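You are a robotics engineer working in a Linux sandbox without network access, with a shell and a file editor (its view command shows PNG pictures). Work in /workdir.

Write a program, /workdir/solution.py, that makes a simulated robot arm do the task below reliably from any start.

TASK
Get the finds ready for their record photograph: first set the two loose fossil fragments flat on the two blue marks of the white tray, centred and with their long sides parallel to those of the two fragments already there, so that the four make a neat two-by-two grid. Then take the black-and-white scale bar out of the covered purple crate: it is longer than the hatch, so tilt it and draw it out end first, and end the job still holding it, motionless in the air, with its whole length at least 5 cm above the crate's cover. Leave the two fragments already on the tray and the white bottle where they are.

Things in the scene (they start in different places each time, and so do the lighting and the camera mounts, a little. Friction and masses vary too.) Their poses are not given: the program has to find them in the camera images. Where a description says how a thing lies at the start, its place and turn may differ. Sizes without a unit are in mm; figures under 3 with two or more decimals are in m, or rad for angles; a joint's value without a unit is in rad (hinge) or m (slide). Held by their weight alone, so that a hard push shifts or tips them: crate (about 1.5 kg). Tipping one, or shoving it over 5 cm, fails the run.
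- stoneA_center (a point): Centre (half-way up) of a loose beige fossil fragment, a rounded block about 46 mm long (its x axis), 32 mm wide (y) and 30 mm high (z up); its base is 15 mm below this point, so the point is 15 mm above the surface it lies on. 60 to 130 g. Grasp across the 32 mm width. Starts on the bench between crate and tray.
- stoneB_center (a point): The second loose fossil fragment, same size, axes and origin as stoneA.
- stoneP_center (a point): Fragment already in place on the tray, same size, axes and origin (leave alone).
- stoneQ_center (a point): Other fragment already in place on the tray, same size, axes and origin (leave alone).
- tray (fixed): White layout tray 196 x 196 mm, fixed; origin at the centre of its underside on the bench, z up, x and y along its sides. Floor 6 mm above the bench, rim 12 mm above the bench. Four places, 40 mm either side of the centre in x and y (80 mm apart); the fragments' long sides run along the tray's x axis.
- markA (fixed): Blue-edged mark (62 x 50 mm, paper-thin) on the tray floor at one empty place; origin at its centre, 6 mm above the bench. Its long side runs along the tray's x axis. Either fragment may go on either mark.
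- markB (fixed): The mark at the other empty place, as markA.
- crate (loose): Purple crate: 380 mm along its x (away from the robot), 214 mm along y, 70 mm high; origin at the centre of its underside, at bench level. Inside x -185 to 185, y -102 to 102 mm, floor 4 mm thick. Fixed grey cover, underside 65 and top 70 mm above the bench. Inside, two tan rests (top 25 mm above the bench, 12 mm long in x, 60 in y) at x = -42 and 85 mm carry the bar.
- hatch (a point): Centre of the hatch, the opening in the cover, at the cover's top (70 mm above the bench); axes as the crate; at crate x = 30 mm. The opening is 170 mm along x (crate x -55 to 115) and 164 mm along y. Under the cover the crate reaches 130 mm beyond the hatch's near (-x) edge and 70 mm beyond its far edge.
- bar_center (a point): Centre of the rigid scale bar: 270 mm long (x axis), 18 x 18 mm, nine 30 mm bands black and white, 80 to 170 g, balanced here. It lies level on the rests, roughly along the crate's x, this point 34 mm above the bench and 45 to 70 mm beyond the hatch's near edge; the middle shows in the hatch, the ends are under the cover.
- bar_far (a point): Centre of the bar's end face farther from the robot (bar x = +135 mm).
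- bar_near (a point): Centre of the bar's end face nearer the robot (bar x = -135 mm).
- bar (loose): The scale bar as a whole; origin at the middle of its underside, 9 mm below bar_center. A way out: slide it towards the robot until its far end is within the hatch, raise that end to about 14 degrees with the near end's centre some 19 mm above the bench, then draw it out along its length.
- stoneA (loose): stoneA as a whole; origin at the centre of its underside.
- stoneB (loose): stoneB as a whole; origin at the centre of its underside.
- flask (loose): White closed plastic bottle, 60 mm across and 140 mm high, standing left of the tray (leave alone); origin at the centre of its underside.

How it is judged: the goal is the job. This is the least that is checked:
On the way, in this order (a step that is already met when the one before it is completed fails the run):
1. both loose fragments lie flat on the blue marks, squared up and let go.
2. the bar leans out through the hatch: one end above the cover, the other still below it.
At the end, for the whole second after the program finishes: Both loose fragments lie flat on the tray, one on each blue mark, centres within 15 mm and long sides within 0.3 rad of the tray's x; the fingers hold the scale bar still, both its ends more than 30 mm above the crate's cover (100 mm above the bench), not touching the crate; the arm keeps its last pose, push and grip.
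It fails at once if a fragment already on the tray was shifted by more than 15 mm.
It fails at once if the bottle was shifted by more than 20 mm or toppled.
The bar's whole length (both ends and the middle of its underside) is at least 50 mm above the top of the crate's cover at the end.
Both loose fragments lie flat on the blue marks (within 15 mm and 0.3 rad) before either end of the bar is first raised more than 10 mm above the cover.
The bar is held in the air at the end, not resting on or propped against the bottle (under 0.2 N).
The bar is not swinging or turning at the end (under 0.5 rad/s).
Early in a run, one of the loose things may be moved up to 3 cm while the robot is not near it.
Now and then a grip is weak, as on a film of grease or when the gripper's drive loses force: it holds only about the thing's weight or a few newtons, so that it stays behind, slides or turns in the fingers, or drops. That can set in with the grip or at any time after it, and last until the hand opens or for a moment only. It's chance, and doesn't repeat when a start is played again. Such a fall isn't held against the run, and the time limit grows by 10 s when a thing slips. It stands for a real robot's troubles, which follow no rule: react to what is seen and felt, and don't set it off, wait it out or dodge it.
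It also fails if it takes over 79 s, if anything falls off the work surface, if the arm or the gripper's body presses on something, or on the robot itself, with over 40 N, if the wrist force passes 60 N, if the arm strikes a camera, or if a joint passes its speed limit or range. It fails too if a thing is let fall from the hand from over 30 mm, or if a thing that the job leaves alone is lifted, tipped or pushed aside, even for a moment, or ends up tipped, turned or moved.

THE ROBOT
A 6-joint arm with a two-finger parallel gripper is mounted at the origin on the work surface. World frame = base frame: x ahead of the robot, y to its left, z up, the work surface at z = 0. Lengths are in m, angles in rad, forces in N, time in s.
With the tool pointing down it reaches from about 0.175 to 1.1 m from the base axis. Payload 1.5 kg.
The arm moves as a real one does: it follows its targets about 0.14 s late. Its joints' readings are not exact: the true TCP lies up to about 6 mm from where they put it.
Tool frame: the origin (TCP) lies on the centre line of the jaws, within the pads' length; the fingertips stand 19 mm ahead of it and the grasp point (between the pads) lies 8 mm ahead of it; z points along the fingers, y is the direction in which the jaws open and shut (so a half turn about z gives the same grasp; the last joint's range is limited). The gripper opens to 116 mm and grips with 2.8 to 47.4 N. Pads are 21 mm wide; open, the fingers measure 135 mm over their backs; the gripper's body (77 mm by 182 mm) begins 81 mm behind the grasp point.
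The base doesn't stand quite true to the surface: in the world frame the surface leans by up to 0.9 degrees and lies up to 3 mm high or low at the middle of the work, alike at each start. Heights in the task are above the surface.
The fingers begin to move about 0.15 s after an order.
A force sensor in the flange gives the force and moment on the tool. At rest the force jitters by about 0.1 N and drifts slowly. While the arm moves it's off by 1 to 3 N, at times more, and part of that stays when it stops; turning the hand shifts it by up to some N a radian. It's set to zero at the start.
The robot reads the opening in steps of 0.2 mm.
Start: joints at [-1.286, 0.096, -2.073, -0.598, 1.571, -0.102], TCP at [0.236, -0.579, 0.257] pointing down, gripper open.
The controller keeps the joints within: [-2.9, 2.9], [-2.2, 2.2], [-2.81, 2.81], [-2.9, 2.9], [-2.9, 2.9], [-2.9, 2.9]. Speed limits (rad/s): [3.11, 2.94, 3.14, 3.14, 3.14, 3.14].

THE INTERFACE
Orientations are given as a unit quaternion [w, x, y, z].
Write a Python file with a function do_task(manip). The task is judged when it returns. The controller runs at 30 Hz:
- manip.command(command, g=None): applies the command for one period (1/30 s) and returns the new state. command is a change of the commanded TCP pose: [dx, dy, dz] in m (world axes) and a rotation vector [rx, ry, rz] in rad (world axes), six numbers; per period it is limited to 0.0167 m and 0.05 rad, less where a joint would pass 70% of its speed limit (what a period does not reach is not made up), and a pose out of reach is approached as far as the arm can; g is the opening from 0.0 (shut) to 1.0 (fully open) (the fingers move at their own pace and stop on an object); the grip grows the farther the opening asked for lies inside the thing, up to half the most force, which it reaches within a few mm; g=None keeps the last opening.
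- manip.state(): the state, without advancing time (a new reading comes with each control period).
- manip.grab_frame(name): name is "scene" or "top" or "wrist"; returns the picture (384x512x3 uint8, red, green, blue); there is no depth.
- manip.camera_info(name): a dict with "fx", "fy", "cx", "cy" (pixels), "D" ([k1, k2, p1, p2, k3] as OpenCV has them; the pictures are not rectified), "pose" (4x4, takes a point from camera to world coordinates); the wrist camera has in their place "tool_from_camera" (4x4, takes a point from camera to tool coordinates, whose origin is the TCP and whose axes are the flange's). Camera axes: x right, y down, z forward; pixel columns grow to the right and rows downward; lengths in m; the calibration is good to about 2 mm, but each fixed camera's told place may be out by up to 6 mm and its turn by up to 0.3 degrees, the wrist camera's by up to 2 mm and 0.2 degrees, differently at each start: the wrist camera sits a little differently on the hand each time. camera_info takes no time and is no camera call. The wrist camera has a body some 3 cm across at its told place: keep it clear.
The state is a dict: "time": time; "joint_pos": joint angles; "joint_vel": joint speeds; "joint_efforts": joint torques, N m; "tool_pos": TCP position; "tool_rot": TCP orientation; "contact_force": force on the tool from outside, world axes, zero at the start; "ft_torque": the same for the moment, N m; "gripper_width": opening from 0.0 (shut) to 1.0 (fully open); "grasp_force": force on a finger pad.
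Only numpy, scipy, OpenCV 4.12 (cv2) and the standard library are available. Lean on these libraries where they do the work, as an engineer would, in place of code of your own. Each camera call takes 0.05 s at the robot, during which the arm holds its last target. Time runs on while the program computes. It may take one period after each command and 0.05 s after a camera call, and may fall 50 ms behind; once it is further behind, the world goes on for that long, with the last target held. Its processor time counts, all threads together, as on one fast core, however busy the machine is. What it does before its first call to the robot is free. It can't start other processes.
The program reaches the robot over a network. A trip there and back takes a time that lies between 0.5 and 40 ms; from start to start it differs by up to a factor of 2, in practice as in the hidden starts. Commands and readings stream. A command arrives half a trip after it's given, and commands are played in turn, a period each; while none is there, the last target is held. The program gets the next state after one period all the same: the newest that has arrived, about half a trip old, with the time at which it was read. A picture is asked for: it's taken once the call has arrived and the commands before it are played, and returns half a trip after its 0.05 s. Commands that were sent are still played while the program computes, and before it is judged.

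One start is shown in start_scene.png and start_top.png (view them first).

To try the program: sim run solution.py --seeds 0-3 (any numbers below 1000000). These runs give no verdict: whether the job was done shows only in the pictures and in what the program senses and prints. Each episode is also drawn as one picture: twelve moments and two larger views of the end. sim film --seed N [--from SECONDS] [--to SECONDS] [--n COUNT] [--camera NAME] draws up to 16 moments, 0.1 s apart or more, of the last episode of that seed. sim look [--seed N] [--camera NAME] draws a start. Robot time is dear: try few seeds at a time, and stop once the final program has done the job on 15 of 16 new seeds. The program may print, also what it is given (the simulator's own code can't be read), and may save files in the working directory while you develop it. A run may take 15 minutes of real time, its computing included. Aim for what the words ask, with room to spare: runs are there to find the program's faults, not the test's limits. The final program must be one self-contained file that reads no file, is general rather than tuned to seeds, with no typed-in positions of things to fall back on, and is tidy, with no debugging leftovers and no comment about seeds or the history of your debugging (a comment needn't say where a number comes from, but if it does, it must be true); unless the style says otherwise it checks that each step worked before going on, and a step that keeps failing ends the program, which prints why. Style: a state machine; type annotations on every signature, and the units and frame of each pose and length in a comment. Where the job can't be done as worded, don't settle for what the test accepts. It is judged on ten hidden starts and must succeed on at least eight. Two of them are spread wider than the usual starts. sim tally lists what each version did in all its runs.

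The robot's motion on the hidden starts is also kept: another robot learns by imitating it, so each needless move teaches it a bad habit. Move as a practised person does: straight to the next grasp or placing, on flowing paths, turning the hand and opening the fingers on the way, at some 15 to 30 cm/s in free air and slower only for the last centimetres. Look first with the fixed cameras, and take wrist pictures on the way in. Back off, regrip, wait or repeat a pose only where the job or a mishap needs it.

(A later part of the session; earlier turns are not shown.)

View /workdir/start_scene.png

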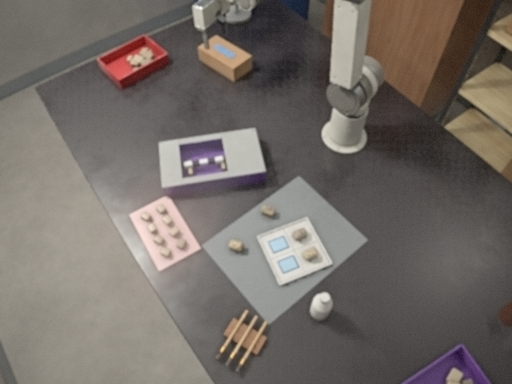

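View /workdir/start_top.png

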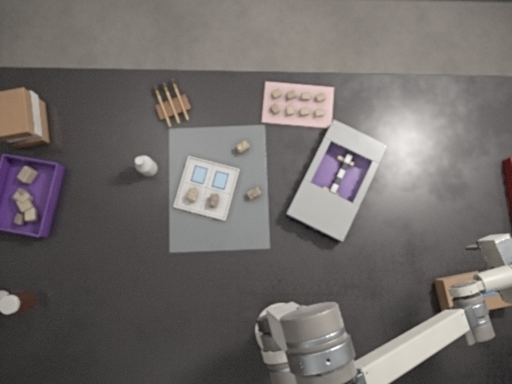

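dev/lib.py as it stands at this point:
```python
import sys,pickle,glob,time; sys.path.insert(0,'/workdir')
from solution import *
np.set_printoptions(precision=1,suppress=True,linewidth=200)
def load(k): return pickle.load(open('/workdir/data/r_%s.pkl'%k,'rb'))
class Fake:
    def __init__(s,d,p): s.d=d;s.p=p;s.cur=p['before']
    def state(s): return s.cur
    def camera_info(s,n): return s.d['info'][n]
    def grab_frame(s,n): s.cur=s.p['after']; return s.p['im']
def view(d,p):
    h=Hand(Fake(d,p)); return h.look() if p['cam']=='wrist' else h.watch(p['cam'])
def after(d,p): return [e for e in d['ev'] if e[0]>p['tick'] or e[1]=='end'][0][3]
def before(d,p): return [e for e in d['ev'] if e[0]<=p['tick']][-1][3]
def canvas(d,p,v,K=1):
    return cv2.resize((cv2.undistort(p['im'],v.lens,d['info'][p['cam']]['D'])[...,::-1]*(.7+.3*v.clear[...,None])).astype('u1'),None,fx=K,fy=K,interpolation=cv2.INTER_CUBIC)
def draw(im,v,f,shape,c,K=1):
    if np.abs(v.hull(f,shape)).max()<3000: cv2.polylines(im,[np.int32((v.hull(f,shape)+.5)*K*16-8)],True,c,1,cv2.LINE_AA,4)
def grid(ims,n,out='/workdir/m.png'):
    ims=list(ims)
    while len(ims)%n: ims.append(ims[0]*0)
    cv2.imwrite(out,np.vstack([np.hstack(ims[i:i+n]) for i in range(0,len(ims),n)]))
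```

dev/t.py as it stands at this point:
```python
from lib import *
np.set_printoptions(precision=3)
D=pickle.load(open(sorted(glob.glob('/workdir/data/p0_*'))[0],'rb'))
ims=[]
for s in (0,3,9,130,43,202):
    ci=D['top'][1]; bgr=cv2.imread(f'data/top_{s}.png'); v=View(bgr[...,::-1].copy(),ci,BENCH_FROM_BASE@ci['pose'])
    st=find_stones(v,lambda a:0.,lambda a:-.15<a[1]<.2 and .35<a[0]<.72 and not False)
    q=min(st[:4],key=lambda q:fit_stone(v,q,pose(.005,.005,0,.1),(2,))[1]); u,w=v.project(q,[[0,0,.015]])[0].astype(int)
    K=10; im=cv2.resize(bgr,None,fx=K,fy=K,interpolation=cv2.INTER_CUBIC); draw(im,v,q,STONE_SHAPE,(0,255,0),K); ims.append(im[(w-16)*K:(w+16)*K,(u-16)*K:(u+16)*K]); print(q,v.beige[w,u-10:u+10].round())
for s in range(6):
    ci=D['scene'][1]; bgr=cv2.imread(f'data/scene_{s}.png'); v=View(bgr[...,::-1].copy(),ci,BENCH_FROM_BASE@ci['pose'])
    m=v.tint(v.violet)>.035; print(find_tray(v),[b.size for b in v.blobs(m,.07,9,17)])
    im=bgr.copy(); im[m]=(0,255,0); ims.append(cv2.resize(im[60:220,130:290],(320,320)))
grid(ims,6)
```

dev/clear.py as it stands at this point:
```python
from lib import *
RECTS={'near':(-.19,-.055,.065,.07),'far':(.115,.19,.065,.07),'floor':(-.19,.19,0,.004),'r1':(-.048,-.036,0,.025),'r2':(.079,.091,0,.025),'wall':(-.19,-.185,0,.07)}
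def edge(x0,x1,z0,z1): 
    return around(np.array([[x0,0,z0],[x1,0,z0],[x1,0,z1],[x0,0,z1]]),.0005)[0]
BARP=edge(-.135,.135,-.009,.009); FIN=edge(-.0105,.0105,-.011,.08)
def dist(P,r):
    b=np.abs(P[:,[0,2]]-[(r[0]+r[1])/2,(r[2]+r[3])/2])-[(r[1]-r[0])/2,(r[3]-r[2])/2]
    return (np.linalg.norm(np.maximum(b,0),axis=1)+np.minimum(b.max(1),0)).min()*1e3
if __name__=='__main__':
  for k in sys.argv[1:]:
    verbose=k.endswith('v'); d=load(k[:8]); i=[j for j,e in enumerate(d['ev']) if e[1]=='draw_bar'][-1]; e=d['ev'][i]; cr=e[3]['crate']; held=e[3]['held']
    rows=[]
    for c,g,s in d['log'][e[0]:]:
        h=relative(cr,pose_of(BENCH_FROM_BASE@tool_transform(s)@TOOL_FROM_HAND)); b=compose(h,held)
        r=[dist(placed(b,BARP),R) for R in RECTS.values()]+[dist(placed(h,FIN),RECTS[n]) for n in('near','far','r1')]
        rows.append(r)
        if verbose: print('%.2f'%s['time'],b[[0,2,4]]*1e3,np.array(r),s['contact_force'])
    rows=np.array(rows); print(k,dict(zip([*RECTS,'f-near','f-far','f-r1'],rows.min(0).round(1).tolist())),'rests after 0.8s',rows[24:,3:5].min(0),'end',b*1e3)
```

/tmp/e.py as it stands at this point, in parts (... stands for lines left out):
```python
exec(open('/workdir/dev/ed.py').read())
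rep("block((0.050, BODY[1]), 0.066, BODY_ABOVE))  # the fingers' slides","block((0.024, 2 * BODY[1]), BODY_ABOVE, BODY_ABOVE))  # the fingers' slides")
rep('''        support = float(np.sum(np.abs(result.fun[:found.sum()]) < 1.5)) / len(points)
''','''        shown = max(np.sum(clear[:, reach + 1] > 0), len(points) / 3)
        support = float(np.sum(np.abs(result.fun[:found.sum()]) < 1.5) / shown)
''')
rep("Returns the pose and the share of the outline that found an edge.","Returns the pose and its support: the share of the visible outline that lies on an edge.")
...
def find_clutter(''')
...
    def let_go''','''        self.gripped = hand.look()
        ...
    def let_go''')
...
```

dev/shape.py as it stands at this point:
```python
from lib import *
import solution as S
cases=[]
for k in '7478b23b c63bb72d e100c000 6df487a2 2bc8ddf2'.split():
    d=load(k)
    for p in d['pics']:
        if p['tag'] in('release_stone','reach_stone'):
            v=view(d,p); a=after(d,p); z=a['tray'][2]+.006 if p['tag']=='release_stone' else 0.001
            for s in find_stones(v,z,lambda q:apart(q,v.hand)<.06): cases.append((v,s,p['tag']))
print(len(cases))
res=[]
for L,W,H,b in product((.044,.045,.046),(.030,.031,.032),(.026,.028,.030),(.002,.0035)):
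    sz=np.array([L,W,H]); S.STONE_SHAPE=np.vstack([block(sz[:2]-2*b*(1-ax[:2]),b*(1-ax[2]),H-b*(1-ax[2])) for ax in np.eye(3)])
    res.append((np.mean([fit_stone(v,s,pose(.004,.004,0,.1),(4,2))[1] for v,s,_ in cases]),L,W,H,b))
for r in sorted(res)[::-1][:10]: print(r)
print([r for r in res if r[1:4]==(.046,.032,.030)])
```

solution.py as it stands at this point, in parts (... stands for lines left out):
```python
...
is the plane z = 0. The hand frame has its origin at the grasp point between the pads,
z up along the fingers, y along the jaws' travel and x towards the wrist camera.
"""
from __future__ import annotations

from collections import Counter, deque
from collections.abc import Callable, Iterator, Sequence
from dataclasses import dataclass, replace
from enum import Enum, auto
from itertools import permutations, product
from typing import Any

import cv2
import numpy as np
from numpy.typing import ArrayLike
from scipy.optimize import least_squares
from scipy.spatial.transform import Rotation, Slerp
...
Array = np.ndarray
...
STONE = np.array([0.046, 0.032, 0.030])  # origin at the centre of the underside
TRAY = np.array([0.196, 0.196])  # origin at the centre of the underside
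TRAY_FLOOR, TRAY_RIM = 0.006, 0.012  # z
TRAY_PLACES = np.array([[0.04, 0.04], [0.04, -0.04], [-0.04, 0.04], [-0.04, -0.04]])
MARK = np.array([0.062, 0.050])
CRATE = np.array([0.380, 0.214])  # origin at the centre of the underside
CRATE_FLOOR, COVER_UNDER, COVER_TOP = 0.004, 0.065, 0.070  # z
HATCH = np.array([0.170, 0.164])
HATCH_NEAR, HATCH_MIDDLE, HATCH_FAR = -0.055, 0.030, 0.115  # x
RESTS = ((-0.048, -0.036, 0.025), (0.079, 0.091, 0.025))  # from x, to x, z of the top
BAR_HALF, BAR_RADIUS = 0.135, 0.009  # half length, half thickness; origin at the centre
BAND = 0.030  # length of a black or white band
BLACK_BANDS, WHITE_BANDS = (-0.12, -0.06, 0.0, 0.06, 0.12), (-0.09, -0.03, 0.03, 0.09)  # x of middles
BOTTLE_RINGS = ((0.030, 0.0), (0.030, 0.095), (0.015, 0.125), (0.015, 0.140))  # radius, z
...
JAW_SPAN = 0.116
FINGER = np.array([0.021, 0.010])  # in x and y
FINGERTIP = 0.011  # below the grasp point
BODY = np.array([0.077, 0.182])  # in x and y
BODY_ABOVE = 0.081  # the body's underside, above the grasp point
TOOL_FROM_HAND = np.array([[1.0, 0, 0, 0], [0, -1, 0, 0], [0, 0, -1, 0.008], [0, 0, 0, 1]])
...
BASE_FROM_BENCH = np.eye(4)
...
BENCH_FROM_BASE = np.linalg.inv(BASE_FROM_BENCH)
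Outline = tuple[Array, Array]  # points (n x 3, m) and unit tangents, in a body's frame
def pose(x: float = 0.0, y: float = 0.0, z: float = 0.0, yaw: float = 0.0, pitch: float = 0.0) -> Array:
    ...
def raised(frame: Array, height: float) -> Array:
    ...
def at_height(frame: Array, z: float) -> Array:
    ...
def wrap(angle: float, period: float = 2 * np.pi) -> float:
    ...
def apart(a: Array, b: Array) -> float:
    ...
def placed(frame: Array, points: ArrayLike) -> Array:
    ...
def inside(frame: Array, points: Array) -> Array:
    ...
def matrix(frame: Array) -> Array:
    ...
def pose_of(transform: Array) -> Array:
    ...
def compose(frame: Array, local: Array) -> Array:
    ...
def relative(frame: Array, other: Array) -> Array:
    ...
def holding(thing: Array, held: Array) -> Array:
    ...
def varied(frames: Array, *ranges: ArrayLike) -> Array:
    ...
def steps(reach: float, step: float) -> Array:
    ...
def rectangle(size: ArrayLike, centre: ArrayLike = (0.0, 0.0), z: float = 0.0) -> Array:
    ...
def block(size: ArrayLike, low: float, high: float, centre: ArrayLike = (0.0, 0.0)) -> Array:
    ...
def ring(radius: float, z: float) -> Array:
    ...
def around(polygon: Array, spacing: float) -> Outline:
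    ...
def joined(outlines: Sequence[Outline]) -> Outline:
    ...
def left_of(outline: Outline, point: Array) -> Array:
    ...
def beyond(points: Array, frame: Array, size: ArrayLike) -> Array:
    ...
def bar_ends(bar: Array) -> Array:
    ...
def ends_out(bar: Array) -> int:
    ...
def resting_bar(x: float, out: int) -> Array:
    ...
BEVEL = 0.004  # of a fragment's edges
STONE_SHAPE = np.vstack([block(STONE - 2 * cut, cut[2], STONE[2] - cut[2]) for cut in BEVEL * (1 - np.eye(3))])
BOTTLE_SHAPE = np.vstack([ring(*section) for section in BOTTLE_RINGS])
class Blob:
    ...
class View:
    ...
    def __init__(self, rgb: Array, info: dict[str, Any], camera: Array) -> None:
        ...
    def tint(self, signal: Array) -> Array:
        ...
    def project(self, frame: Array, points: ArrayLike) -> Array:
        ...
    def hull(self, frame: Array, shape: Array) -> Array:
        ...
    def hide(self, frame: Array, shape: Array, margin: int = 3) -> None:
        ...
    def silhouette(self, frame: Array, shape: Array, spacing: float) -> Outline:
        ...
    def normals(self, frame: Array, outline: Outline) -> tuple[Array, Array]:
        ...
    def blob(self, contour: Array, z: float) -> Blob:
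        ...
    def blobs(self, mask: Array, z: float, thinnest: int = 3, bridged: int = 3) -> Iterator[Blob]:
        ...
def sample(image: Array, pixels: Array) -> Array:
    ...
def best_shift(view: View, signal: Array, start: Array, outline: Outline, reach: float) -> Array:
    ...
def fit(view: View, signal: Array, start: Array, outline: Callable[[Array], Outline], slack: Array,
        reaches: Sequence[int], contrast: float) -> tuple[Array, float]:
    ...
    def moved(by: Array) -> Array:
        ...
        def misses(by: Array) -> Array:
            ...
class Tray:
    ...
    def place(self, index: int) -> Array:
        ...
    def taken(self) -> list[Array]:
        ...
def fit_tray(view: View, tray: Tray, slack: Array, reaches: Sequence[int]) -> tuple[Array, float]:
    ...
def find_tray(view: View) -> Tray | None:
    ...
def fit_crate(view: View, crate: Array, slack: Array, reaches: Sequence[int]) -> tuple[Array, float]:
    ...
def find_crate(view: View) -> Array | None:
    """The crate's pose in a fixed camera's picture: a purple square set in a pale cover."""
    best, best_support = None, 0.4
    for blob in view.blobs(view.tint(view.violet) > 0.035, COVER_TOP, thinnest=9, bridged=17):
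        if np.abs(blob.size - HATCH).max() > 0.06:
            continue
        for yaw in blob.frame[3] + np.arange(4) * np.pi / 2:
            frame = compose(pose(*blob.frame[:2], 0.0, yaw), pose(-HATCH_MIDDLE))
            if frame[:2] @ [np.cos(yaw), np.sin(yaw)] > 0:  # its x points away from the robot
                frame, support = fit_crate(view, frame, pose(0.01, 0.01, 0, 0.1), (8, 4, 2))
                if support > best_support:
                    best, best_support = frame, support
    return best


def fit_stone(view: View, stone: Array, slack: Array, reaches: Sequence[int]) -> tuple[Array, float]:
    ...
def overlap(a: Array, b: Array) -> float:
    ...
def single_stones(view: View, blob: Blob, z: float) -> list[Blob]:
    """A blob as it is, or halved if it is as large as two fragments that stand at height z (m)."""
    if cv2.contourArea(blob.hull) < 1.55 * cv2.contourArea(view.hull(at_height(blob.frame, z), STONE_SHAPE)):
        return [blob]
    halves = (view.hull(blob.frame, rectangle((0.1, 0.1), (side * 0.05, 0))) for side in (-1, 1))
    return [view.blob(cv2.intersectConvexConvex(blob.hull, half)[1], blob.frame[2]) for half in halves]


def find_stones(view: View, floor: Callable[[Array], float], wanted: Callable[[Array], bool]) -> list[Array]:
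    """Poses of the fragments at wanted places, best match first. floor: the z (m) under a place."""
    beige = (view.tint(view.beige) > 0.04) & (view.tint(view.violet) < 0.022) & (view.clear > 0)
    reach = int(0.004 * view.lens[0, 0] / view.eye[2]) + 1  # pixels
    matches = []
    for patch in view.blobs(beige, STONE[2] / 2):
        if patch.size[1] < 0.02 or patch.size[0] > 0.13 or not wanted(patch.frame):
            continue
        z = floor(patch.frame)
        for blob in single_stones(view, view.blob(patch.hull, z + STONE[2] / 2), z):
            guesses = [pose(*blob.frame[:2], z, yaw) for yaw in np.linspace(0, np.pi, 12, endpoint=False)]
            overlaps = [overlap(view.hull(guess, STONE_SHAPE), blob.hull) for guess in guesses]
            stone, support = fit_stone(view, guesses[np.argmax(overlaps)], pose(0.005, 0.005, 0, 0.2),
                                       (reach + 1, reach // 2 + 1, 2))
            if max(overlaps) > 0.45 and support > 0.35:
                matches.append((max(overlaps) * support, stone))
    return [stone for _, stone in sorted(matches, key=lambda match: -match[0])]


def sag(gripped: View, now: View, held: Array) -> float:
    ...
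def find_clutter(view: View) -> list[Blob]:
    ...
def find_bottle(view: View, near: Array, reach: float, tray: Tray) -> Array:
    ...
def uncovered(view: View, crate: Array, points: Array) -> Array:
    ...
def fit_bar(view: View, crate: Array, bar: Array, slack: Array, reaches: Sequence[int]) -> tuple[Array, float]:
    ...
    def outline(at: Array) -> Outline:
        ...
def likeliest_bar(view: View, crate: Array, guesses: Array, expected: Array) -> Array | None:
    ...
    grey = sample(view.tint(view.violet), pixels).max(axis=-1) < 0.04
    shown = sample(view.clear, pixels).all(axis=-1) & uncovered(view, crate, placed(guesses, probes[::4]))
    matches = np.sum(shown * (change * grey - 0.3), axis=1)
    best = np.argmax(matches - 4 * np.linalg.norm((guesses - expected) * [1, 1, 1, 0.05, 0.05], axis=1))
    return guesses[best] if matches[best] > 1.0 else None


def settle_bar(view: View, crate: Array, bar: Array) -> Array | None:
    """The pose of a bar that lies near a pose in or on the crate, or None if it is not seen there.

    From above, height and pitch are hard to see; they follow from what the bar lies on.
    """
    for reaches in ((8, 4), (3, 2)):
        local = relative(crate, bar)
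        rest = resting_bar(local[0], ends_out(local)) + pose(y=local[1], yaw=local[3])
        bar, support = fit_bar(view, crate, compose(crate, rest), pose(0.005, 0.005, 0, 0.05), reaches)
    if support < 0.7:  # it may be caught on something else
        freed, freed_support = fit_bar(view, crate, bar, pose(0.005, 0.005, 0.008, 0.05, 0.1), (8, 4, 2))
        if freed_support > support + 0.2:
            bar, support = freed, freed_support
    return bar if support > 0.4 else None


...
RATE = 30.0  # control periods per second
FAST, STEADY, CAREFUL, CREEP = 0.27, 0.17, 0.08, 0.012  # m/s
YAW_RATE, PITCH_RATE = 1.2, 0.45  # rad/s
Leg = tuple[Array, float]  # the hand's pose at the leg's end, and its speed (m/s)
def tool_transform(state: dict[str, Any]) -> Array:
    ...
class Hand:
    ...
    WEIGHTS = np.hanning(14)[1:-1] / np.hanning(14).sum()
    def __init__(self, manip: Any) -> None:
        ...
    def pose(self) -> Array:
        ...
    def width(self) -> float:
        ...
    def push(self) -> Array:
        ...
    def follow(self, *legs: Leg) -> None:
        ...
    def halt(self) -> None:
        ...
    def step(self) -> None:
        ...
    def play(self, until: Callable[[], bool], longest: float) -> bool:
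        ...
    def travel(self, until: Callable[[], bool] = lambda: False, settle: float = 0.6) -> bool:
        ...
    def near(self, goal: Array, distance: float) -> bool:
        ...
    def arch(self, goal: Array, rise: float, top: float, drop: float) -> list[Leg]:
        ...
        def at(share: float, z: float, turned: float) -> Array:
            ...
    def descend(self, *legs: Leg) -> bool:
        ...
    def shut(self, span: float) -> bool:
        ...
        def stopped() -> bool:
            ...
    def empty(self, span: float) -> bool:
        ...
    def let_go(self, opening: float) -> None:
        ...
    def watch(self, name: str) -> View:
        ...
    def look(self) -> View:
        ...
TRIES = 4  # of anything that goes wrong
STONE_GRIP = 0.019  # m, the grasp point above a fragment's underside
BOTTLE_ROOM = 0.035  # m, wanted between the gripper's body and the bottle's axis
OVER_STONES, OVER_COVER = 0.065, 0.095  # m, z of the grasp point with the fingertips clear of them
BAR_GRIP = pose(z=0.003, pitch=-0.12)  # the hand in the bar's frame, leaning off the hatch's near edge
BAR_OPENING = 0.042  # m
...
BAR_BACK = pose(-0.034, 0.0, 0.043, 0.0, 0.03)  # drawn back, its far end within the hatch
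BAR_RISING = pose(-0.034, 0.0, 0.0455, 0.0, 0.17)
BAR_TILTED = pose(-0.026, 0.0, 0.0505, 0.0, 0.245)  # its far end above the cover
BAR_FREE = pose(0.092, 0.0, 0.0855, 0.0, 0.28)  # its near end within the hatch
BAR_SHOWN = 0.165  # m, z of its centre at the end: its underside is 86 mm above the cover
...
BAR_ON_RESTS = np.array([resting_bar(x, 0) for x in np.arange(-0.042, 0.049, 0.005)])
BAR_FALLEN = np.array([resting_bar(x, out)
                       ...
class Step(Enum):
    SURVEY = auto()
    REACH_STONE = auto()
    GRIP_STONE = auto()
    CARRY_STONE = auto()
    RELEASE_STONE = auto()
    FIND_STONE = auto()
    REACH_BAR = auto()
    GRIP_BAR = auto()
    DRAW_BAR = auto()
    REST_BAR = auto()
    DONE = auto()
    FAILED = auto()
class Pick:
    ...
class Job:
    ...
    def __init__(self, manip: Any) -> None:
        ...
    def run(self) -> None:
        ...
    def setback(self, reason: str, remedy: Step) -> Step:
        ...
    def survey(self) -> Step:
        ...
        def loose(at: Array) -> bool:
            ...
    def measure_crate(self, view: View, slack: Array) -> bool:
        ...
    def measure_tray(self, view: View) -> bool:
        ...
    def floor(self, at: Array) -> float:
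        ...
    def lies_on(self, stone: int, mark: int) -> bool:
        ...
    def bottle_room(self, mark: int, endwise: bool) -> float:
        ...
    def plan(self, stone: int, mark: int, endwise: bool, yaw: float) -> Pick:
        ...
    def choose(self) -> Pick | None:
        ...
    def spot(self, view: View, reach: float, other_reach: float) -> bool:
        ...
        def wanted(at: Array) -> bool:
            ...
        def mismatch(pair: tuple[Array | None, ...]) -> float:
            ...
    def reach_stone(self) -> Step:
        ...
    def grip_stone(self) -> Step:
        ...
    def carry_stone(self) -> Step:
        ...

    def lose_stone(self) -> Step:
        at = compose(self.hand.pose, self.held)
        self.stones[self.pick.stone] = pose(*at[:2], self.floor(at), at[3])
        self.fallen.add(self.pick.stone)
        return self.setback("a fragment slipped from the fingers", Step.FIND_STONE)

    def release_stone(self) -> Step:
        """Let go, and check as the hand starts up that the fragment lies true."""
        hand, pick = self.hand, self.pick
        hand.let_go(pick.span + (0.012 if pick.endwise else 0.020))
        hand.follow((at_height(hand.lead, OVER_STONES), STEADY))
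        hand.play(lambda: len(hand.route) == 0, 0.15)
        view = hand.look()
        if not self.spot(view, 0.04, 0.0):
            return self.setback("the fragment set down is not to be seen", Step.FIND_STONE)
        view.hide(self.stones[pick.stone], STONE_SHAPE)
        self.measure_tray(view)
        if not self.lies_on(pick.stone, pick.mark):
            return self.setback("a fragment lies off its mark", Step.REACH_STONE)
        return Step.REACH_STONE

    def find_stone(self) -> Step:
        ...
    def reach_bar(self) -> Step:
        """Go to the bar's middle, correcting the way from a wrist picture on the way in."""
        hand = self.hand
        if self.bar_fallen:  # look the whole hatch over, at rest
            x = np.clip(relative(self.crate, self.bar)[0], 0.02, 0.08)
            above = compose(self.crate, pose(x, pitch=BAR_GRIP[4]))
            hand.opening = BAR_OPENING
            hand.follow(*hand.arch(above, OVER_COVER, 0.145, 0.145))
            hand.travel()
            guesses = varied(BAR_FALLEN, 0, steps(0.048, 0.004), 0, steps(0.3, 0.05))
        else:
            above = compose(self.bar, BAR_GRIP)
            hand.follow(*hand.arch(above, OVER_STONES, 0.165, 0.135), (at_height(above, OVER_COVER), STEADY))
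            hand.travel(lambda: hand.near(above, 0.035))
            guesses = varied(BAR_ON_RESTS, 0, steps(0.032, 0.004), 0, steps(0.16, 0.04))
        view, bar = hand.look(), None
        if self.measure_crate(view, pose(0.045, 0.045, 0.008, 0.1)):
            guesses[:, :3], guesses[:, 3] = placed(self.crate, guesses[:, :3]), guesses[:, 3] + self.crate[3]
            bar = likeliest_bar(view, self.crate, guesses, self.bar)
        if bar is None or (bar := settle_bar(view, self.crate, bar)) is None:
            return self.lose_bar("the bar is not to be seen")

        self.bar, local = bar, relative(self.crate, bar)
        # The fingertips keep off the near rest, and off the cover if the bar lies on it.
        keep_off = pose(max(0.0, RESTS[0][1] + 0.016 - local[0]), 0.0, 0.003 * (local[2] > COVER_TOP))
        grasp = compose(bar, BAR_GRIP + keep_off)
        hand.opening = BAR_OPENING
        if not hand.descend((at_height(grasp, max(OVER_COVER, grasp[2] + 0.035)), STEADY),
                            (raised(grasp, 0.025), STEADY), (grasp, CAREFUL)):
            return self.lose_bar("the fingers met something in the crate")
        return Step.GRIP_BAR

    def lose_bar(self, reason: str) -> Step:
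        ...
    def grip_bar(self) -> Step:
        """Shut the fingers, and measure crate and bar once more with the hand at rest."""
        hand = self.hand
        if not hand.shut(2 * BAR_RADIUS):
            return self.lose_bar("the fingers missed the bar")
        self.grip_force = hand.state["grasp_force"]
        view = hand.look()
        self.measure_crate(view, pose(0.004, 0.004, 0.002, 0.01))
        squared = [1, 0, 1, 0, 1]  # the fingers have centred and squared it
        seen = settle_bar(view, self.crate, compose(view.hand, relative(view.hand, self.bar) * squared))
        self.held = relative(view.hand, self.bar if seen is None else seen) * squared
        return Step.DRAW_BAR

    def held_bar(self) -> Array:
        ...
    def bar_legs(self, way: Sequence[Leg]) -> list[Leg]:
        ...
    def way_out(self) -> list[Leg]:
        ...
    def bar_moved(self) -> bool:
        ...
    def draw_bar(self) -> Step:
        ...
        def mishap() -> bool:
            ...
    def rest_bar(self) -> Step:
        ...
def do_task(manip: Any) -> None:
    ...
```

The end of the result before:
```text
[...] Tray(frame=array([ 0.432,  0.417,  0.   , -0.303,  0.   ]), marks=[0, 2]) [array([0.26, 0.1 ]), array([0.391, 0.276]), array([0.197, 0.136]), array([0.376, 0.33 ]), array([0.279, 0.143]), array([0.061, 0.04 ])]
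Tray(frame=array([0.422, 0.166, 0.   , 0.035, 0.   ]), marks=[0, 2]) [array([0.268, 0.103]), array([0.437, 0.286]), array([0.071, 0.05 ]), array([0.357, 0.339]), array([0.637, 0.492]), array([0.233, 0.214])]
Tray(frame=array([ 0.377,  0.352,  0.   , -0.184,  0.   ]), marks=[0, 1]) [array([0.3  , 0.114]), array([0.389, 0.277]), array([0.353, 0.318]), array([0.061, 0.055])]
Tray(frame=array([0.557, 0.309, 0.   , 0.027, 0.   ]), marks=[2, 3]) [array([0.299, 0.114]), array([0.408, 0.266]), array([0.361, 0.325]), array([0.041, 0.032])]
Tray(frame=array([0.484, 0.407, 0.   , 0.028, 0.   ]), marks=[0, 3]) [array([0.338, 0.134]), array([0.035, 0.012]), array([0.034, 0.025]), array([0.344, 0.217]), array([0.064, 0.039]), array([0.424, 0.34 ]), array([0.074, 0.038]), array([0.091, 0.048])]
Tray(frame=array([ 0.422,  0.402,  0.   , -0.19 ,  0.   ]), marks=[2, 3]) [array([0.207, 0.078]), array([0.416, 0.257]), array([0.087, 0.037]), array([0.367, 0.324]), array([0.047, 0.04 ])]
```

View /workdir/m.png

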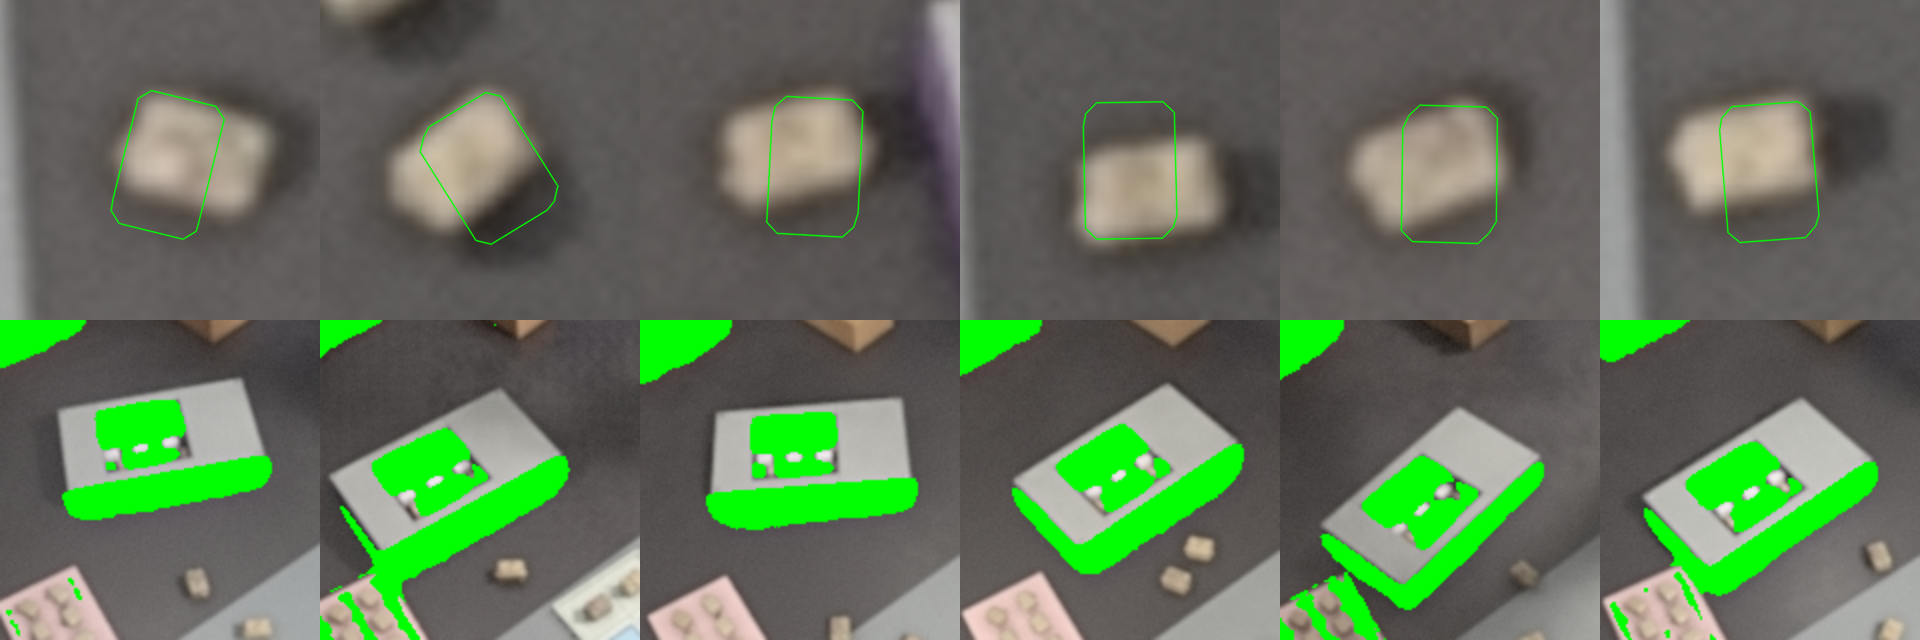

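```bash
cd /workdir; cat > /tmp/e.py <<'E'
exec(open('/workdir/dev/ed.py').read())
rep('''    if cv2.contourArea(blob.hull) < 1.55 * cv2.contourArea(view.hull(at_height(blob.frame, z), STONE_SHAPE)):
''','''    one = view.hull(at_height(blob.frame, z), STONE_SHAPE)
    blurred_area = cv2.contourArea(one) + 2.5 * cv2.arcLength(one, True)  # colour bleeds some pixels
    if cv2.contourArea(blob.hull) < 1.5 * blurred_area:
''')
rep('''    for blob in view.blobs(view.tint(view.violet) > 0.035, COVER_TOP, thinnest=9, bridged=17):
        if np.abs(blob.size - HATCH).max() > 0.06:
            continue
''','''    parts = [blob for blob in view.blobs(view.tint(view.violet) > 0.035, COVER_TOP, thinnest=5)
             if 0.1 < blob.size[0] < 0.23]
    for a, b in combinations_with_replacement(parts, 2):  # the bar may cut the square in two
        blob = view.blob(np.vstack([a.hull, b.hull]), COVER_TOP)
        if np.abs(blob.size - HATCH).max() > 0.05:
            continue
''')
rep("from itertools import permutations, product","from itertools import combinations_with_replacement, permutations, product")
save()
E
python3 /tmp/e.py; OMP_NUM_THREADS=1 python3 dev/test_top.py scene; cp m.png m1.png; OMP_NUM_THREADS=1 python3 dev/test_top.py top
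```

```text
0 endwise True margin 10.0 crate 0.98 tray 1.00 [0.958 1.   ] yaws -0.30 -0.38 bottle [0.029 0.029] ms 72
0.0 s: two loose fragments are not to be seen; trying again.
3 FAILED
14 endwise False margin 10.0 crate 0.97 tray 1.00 [1.    0.562] yaws -0.26 0.17 bottle [0.169 0.236] ms 60
18 endwise False margin 10.0 crate 0.96 tray 1.00 [0.99 0.49] yaws 0.16 0.08 bottle [0.237 0.148] ms 56
22 endwise False margin 10.0 crate 0.80 tray 1.00 [1.    0.969] yaws -0.27 0.16 bottle [0.082 0.032] ms 61
24 5 0.05149899999999974
0 endwise True margin 10.0 crate 0.97 tray 1.00 [0.99 1.  ] yaws -0.30 -0.39 bottle [0.031 0.031] ms 63
2 endwise False margin 10.0 crate 0.80 tray 1.00 [1.    0.979] yaws -0.24 -0.57 bottle [0.138 0.218] ms 53
26 endwise False margin 8.9 crate 0.99 tray 1.00 [1. 1.] yaws -0.12 0.12 bottle [0.137 0.217] ms 71
31 endwise False margin 10.0 crate 0.70 tray 1.00 [1. 1.] yaws 0.26 0.09 bottle [0.111 0.115] ms 61
43 endwise False margin 10.0 crate 0.98 tray 1.00 [1.    0.458] yaws 0.22 -0.24 bottle [0.099 0.167] ms 59
112 endwise False margin 9.7 crate 0.94 tray 1.00 [1.    0.938] yaws 0.17 -0.13 bottle [0.244 0.248] ms 61
130 endwise False margin 10.0 crate 0.76 tray 1.00 [1.    0.958] yaws 0.14 0.30 bottle [0.244 0.263] ms 56
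172 endwise True margin 10.0 crate 1.00 tray 1.00 [1. 1.] yaws -0.05 0.04 bottle [0.025 0.027] ms 72
202 endwise False margin 9.5 crate 0.96 tray 1.00 [1. 1.] yaws 0.15 0.24 bottle [0.086 0.11 ] ms 63
215 endwise False margin 10.0 crate 0.61 tray 1.00 [0.906 1.   ] yaws -0.19 0.26 bottle [0.088 0.167] ms 60
168 10 0.05703097999999862
```

```bash
cd /workdir; OMP_NUM_THREADS=1 python3 dev/test_top.py top 43 24 29 31 215 172 154 45 2 >/dev/null
```

View /workdir/m.png

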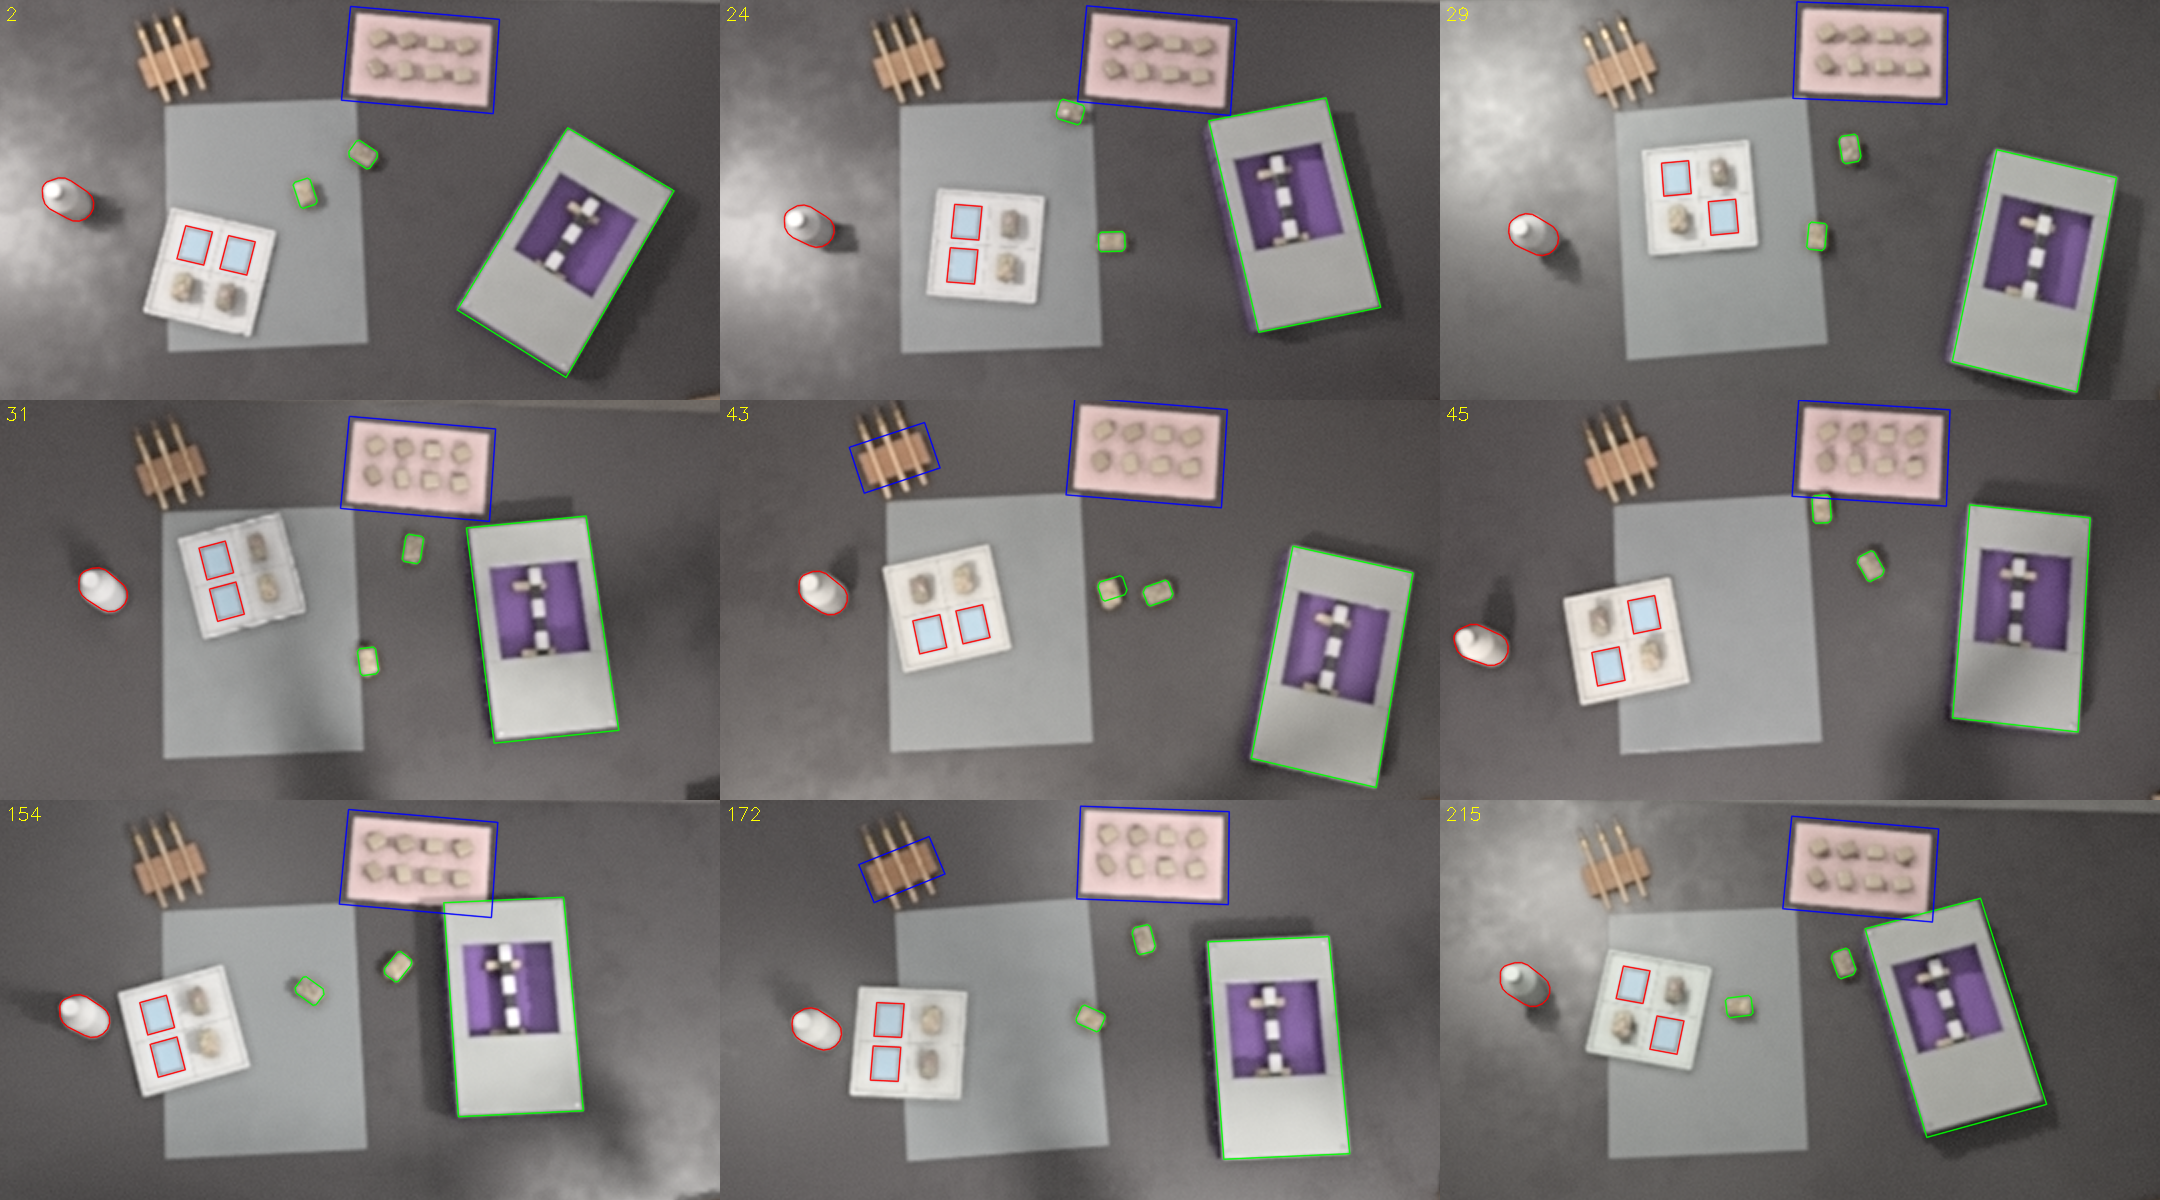

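```bash
cd /workdir; cat > /tmp/e.py <<'E'
exec(open('/workdir/dev/ed.py').read())
between('''            stone, support = fit_stone(view, guesses[np.argmax(overlaps)]''','''            if max(overlaps) > 0.45''','''            guess, slack = guesses[np.argmax(overlaps)], pose(0.005, 0.005, 0, 0.2)
            stone, support = fit_stone(view, guess, slack, reaches)
            if support < 0.7:  # a rough blob may have misled by a quarter turn
                turned = fit_stone(view, guess + pose(yaw=np.pi / 2), slack, reaches)
                stone, support = max((stone, support), turned, key=lambda result: result[1])
''')
rep('''    reach = int(0.004 * view.lens[0, 0] / view.eye[2]) + 1  # pixels
''','''    reaches = [2 + int(span * view.lens[0, 0] / view.eye[2]) for span in (0.004, 0.002, 0.0)]  # m to pixels
''')
rep("pose(0.01, 0.01, 0, 0.1), (8, 4, 2))","pose(0.01, 0.01, 0, 0.1), (8, 6, 4, 2))")
save()
E
python3 /tmp/e.py; OMP_NUM_THREADS=1 python3 dev/test_top.py top; cat > dev/t.py <<'E'
from lib import *
for k in '7478b23b c63bb72d e100c000 6df487a2 2bc8ddf2'.split():
    d=load(k); print(k)
    for p in d['pics']:
        b=before(d,p); a=after(d,p)
        if p['tag'] not in('reach_bar','draw_bar'): continue
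        j=Job(Fake(d,p)); j.crate=b['crate']; j.bar=b['bar']; t=time.process_time()
        if p['tag']=='reach_bar':
            for off in (pose(),pose(.03,.02,0,.05)):
                j.crate=b['crate']+off; t=time.process_time()
                v=view(d,p); ok=j.measure_crate(v,pose(.045,.045,.008,.1))
                g=varied(BAR_FALLEN,0,steps(.048,.004),0,steps(.3,.05)) if p['before']['time']>19 else varied(BAR_ON_RESTS,0,steps(.032,.004),0,steps(.16,.04))
                g[:,:3],g[:,3]=placed(j.crate,g[:,:3]),g[:,3]+j.crate[3]
                q=likeliest_bar(v,j.crate,g,b['bar']); r=settle_bar(v,j.crate,q)
                print('  reach',ok,(j.crate-a['crate'])*1e3,relative(j.crate,q)*1e3,relative(j.crate,r)*1e3,'%.2f'%fit_bar(v,j.crate,r,pose(.001,.001),(2,))[1],'ms %d'%((time.process_time()-t)*1e3))
        else:
            j.held=b['held']; m=j.bar_moved(); print('    draw',m,(j.held-b['held'])*1e3,'ms %d'%((time.process_time()-t)*1e3))
E
OMP_NUM_THREADS=1 python3 dev/t.py
```

```text
0 endwise True margin 10.0 crate 0.97 tray 1.00 [0.99 1.  ] yaws -0.30 -0.39 bottle [0.031 0.031] ms 65
26 endwise False margin 8.9 crate 0.99 tray 1.00 [1. 1.] yaws -0.12 0.12 bottle [0.137 0.217] ms 78
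31 endwise False margin 10.0 crate 0.67 tray 1.00 [1. 1.] yaws 0.26 0.09 bottle [0.111 0.115] ms 59
112 endwise False margin 9.7 crate 0.94 tray 1.00 [1.    0.938] yaws 0.17 -0.13 bottle [0.244 0.248] ms 65
151 endwise False margin 10.0 crate 0.75 tray 1.00 [1.    0.969] yaws 0.23 -0.33 bottle [0.263 0.266] ms 66
172 endwise True margin 10.0 crate 1.00 tray 1.00 [1. 1.] yaws -0.05 0.04 bottle [0.025 0.027] ms 79
202 endwise False margin 9.5 crate 0.96 tray 1.00 [1. 1.] yaws 0.15 0.24 bottle [0.086 0.11 ] ms 63
215 endwise False margin 10.0 crate 0.61 tray 1.00 [0.906 1.   ] yaws -0.19 0.26 bottle [0.088 0.167] ms 67
168 8 0.06240091000000092
7478b23b
  reach True [-1.9  0.5 -1.9 -1.9  0. ] [ 3.  0. 34.  0.  0.] [-0.3 -1.7 34.  -6.8  0. ] 0.70 ms 54
  reach True [-1.9  0.5 -1.9 -1.9  0. ] [ 3.  0. 34.  0.  0.] [-0.3 -1.7 34.  -6.8  0. ] 0.70 ms 49
    draw False [0. 0. 0. 0. 0.] ms 12
    draw False [0. 0. 0. 0. 0.] ms 12
    draw False [0. 0. 0. 0. 0.] ms 11
c63bb72d
  reach True [-1.1  2.3 -0.4  2.4  0. ] [ 8.  4. 34. -0.  0.] [12.1  4.3 34.  14.6  0. ] 0.84 ms 43
  reach True [-1.1  2.3 -0.4  2.4  0. ] [ 8.  4. 34.  0.  0.] [12.1  4.3 34.  14.3  0. ] 0.84 ms 42
    draw False [0. 0. 0. 0. 0.] ms 14
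    draw False [0. 0. 0. 0. 0.] ms 15
    draw False [0. 0. 0. 0. 0.] ms 14
e100c000
  reach True [ 0.2  1.6  0.2 -1.4  0. ] [ -2.   8.  34. -40.   0.] [ -5.9   6.7  34.  -14.3   0. ] 0.58 ms 54
  reach True [ 0.2  1.6  0.1 -1.2  0. ] [ -2.   8.  34. -40.   0.] [ -6.    6.5  34.  -22.2   0. ] 0.59 ms 50
    draw False [0. 0. 0. 0. 0.] ms 12
    draw False [0. 0. 0. 0. 0.] ms 12
    draw False [0. 0. 0. 0. 0.] ms 13
6df487a2
  reach True [-0.2  0.6 -0.7 -0.1  0. ] [ 3.  4. 34.  0.  0.] [ 4.5  2.7 34.  11.5  0. ] 0.71 ms 41
  reach True [-0.2  0.6 -0.7  0.7  0. ] [ 3.  4. 34. -0.  0.] [ 4.5  2.7 34.  10.7  0. ] 0.71 ms 40
    draw False [0. 0. 0. 0. 0.] ms 15
    draw False [0. 0. 0. 0. 0.] ms 15
    draw False [0. 0. 0. 0. 0.] ms 11
2bc8ddf2
  reach True [0.4 0.3 0.4 0.1 0. ] [ 8.  0. 34. 40.  0.] [ 8.3  0.8 34.  31.6  0. ] 0.73 ms 40
  reach True [ 0.2  0.3  0.5 -0.2  0. ] [ 8. -0. 34. 40.  0.] [ 8.4  0.8 34.  31.8  0. ] 0.75 ms 38
    draw True [18.5 -0.  -9.   0.   4.1] ms 28
  reach True [ 0.1 -0.  -1.  -0.4  0. ] [-12.  -4.  34.  50.   0.] [-13.5  -4.4  34.   38.1   0. ] 0.84 ms 146
  reach True [-0.  -0.1 -1.  -0.4  0. ] [-12.  -4.  34.  50.   0.] [-13.3  -4.3  34.   38.7   0. ] 0.85 ms 120
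    draw False [0. 0. 0. 0. 0.] ms 11
  reach True [ 0.1 -0.1 -0.9 -0.1  0. ] [-37.  -8.  34.  50.   0.] [-33.5  -6.6  34.   34.2   0. ] 0.77 ms 117
  reach True [-0.  -0.1 -0.8  0.1  0. ] [-37.  -8.  34.  50.   0.] [-33.4  -6.6  34.   34.1   0. ] 0.76 ms 116
    draw False [0. 0. 0. 0. 0.] ms 11
  reach True [ 0.3  0.  -0.7  0.6  0. ] [-37.  -8.  34.  -0.   0.] [-36.2  -9.4  34.   29.8   0. ] 0.84 ms 117
  reach True [ 0.1 -0.  -0.7  0.7  0. ] [-37.  -8.  34.   0.   0.] [-36.   -9.3  34.   29.7   0. ] 0.84 ms 121
    draw False [0. 0. 0. 0. 0.] ms 13
  reach True [ 0.1 -0.1 -0.9 -0.1  0. ] [-42. -12.  34.  50.   0.] [-38.3 -11.8  34.   28.7   0. ] 0.70 ms 130
  reach True [-0.1 -0.1 -0.9  0.1  0. ] [-42. -12.  34.  50.   0.] [-38.1 -11.8  34.   28.6   0. ] 0.70 ms 133
    draw False [0. 0. 0. 0. 0.] ms 14
  reach True [ 0.3  0.  -0.9  0.2  0. ] [-42. -12.  34.   0.   0.] [-40.9 -14.2  34.   23.9   0. ] 0.67 ms 132
  reach True [ 0.1 -0.1 -0.9  0.2  0. ] [-42. -12.  34.   0.   0.] [-40.7 -14.1  34.   23.8   0. ] 0.67 ms 136
    draw False [0. 0. 0. 0. 0.] ms 14
```

```bash
cd /workdir; cat > /tmp/e.py <<'E'
exec(open('/workdir/dev/ed.py').read())
rep("def settle_bar(view: View, crate: Array, bar: Array) -> Array | None:","def settle_bar(view: View, crate: Array, bar: Array, fallen: bool) -> Array | None:")
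rep("    if support < 0.7:  # it may be caught on something else","    if fallen and support < 0.6:  # it may be caught on something else")
rep("settle_bar(view, self.crate, bar))","settle_bar(view, self.crate, bar, self.bar_fallen))")
rep('''        seen = settle_bar(view, self.crate, compose(view.hand, relative(view.hand, self.bar) * squared))
''','''        expected = compose(view.hand, relative(view.hand, self.bar) * squared)
        seen = settle_bar(view, self.crate, expected, self.bar_fallen)
''')
save()
E
python3 /tmp/e.py; cat > dev/check.py <<'E'
from lib import *
from clear import dist,RECTS,BARP,FIN
H=lambda s:pose_of(BENCH_FROM_BASE@tool_transform(s)@TOOL_FROM_HAND)
for k in sys.argv[1:]:
    d=load(k); ev=d['ev']; out=[]
    for i,e in enumerate(ev):
        if e[1]=='release_stone':
            a=ev[i+1][3]; T=Tray(a['tray'],a['marks']); h=H(d['log'][e[0]-1][2]); m=min(a['marks'],key=lambda m:apart(T.place(m),h)); s=min(a['stones'],key=lambda s:apart(s,h)); r=relative(T.place(m),s)
            F=np.array([l[2]['contact_force'][2] for l in d['log'][e[0]-15:e[0]+8]])
            out.append('[%.1f %.1f mm %.2f rad dz %.1f F %.0f]'%(r[0]*1e3,r[1]*1e3,wrap(r[3],np.pi),1e3*(compose(h,e[3]['held'])[2]-e[3]['tray'][2]-.006),F.max()-F[0]))
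    s=k+' '+' '.join(out)
    dr=[e for e in ev if e[1]=='draw_bar']
    if dr:
        e=dr[-1]; cr=e[3]['crate']; held=e[3]['held']; rows=[]
        for c,g,st in d['log'][e[0]:]:
            h=relative(cr,H(st)); b=compose(h,held); rows.append([dist(placed(b,BARP),RECTS[n]) for n in('near','far','floor','wall')]+[dist(placed(h,FIN),RECTS[n]) for n in('near','r1')])
        p=d['pics'][-1]; v=view(d,p); q,sup=fit_bar(v,cr,compose(v.hand,held),pose(.005,.003,.005,.03,.1),(8,4,2))
        s+=' clr %s held %s last look %s %.2f above %.0f z %.1f %.1f'%(np.array(rows).min(0),held[[0,2,4]]*1e3,(relative(v.hand,q)-held)[[0,2,4]]*1e3,sup,1e3*(bar_ends(relative(cr,q))[:,2].min()-.079),cr[2]*1e3,e[3]['tray'][2]*1e3)
    print(s)
E
cat > dev/go.sh <<'E'
#!/bin/bash
cd /workdir; cat solution.py dev/rec_tail.py $2 > dev/rec.py; sim run dev/rec.py --seeds $1 | tee /tmp/last.txt | grep -v "printed:"; python3 dev/check.py $(grep -o "REC [0-9a-f]*" /tmp/last.txt | cut -c5-)
E
dev/go.sh 172,215,43,36
```

```text
seed 172: ran (28.42 s, 0.26 s of it while the program computed)
  peaks (forces smoothed over 0.04 s; joint_speed as a share of its limit): {'wrist_N': 5.08, 'joint_speed': 0.45}
    19.4 s: the bar caught or moved in the fingers; trying again.
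    REC ce82254c survey@0.0 reach_stone@0.2 grip_stone@3.7 carry_stone@4.2 release_stone@7.4 reach_stone@7.8 grip_stone@10.3 carry_stone@10.7 release_stone@13.6 reach_stone@14.0 reach_bar@14.0 grip_bar@17.8 draw_bar@18.3 rest_bar@19.4 reach_bar@20.9 grip_bar@23.4 draw_bar@23.9 end@27.1
seed 215: ran (26.69 s, 0.23 s of it while the program computed)
  peaks (forces smoothed over 0.04 s; joint_speed as a share of its limit): {'wrist_N': 6.69, 'joint_speed': 0.38}
    18.2 s: the bar caught or moved in the fingers; trying again.
    REC 414a48d0 survey@0.0 reach_stone@0.1 grip_stone@5.1 carry_stone@5.5 release_stone@8.4 reach_stone@8.8 grip_stone@10.7 carry_stone@11.2 release_stone@13.7 reach_stone@14.1 reach_bar@14.1 grip_bar@17.4 draw_bar@17.9 rest_bar@18.2 reach_bar@19.0 grip_bar@21.3 draw_bar@21.9 end@25.3
seed 43: ran (22.13 s, 0.1 s of it while the program computed)
  peaks (forces smoothed over 0.04 s; joint_speed as a share of its limit): {'wrist_N': 8.94, 'joint_speed': 0.28}
    REC 4b8617a2 survey@0.0 reach_stone@0.1 grip_stone@3.3 carry_stone@3.8 release_stone@6.7 reach_stone@7.1 grip_stone@9.2 carry_stone@9.6 release_stone@12.4 reach_stone@12.8 reach_bar@12.8 grip_bar@16.7 draw_bar@17.2 end@20.8
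seed 36: ran (21.05 s, 0.09 s of it while the program computed)
  peaks (forces smoothed over 0.04 s; joint_speed as a share of its limit): {'wrist_N': 7.85, 'joint_speed': 0.28}
    REC 2bc8ddf2 survey@0.0 reach_stone@0.1 grip_stone@3.9 carry_stone@4.4 release_stone@6.7 reach_stone@7.1 grip_stone@9.6 carry_stone@10.0 release_stone@12.3 reach_stone@12.7 reach_bar@12.7 grip_bar@15.6 draw_bar@16.1 end@19.7
seed 36 drawn, picture: /workdir/pics/film_13_36.png
seed 43 drawn, picture: /workdir/pics/film_13_43.png
seed 172 drawn, picture: /workdir/pics/film_13_172.png
seed 215 drawn, picture: /workdir/pics/film_13_215.png
4 run
ce82254c [0.8 0.5 mm -0.01 rad dz 0.8 F 6] [1.6 0.7 mm 0.02 rad dz 1.2 F 6] clr [ 9.   6.3  8.3 15.4 22.1  6.6] held [-12.8  -6.7 117.7] last look [-0.4 -2.6  4.9] 0.99 above 81 z 1.3 0.2
414a48d0 [1.4 0.5 mm -0.00 rad dz 0.9 F 8] [0.9 -0.1 mm -0.07 rad dz 0.5 F 10] clr [ 9.3  7.3  8.8 15.8  8.9 13.2] held [  0.3  -6.2 117. ] last look [ 0. -0. -0.] 0.95 above 84 z 2.4 0.4
4b8617a2 [1.5 1.4 mm 0.01 rad dz -0.1 F 12] [1.8 1.4 mm -0.03 rad dz 0.4 F 10] clr [ 8.5  6.9  8.7 16.7 10.5 12.1] held [ -0.1  -3.9 118.3] last look [0.  0.  4.4] 0.98 above 84 z 0.3 1.9
2bc8ddf2 [1.3 -2.7 mm -0.02 rad dz -0.2 F 9] [2.0 -2.7 mm -0.01 rad dz 1.3 F 10] clr [ 8.8  6.8  8.5 16.3 10.7 14.1] held [ -1.   -6.  117.9] last look [-0.4 -2.8  5.1] 0.97 above 81 z 2.4 0.5
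```

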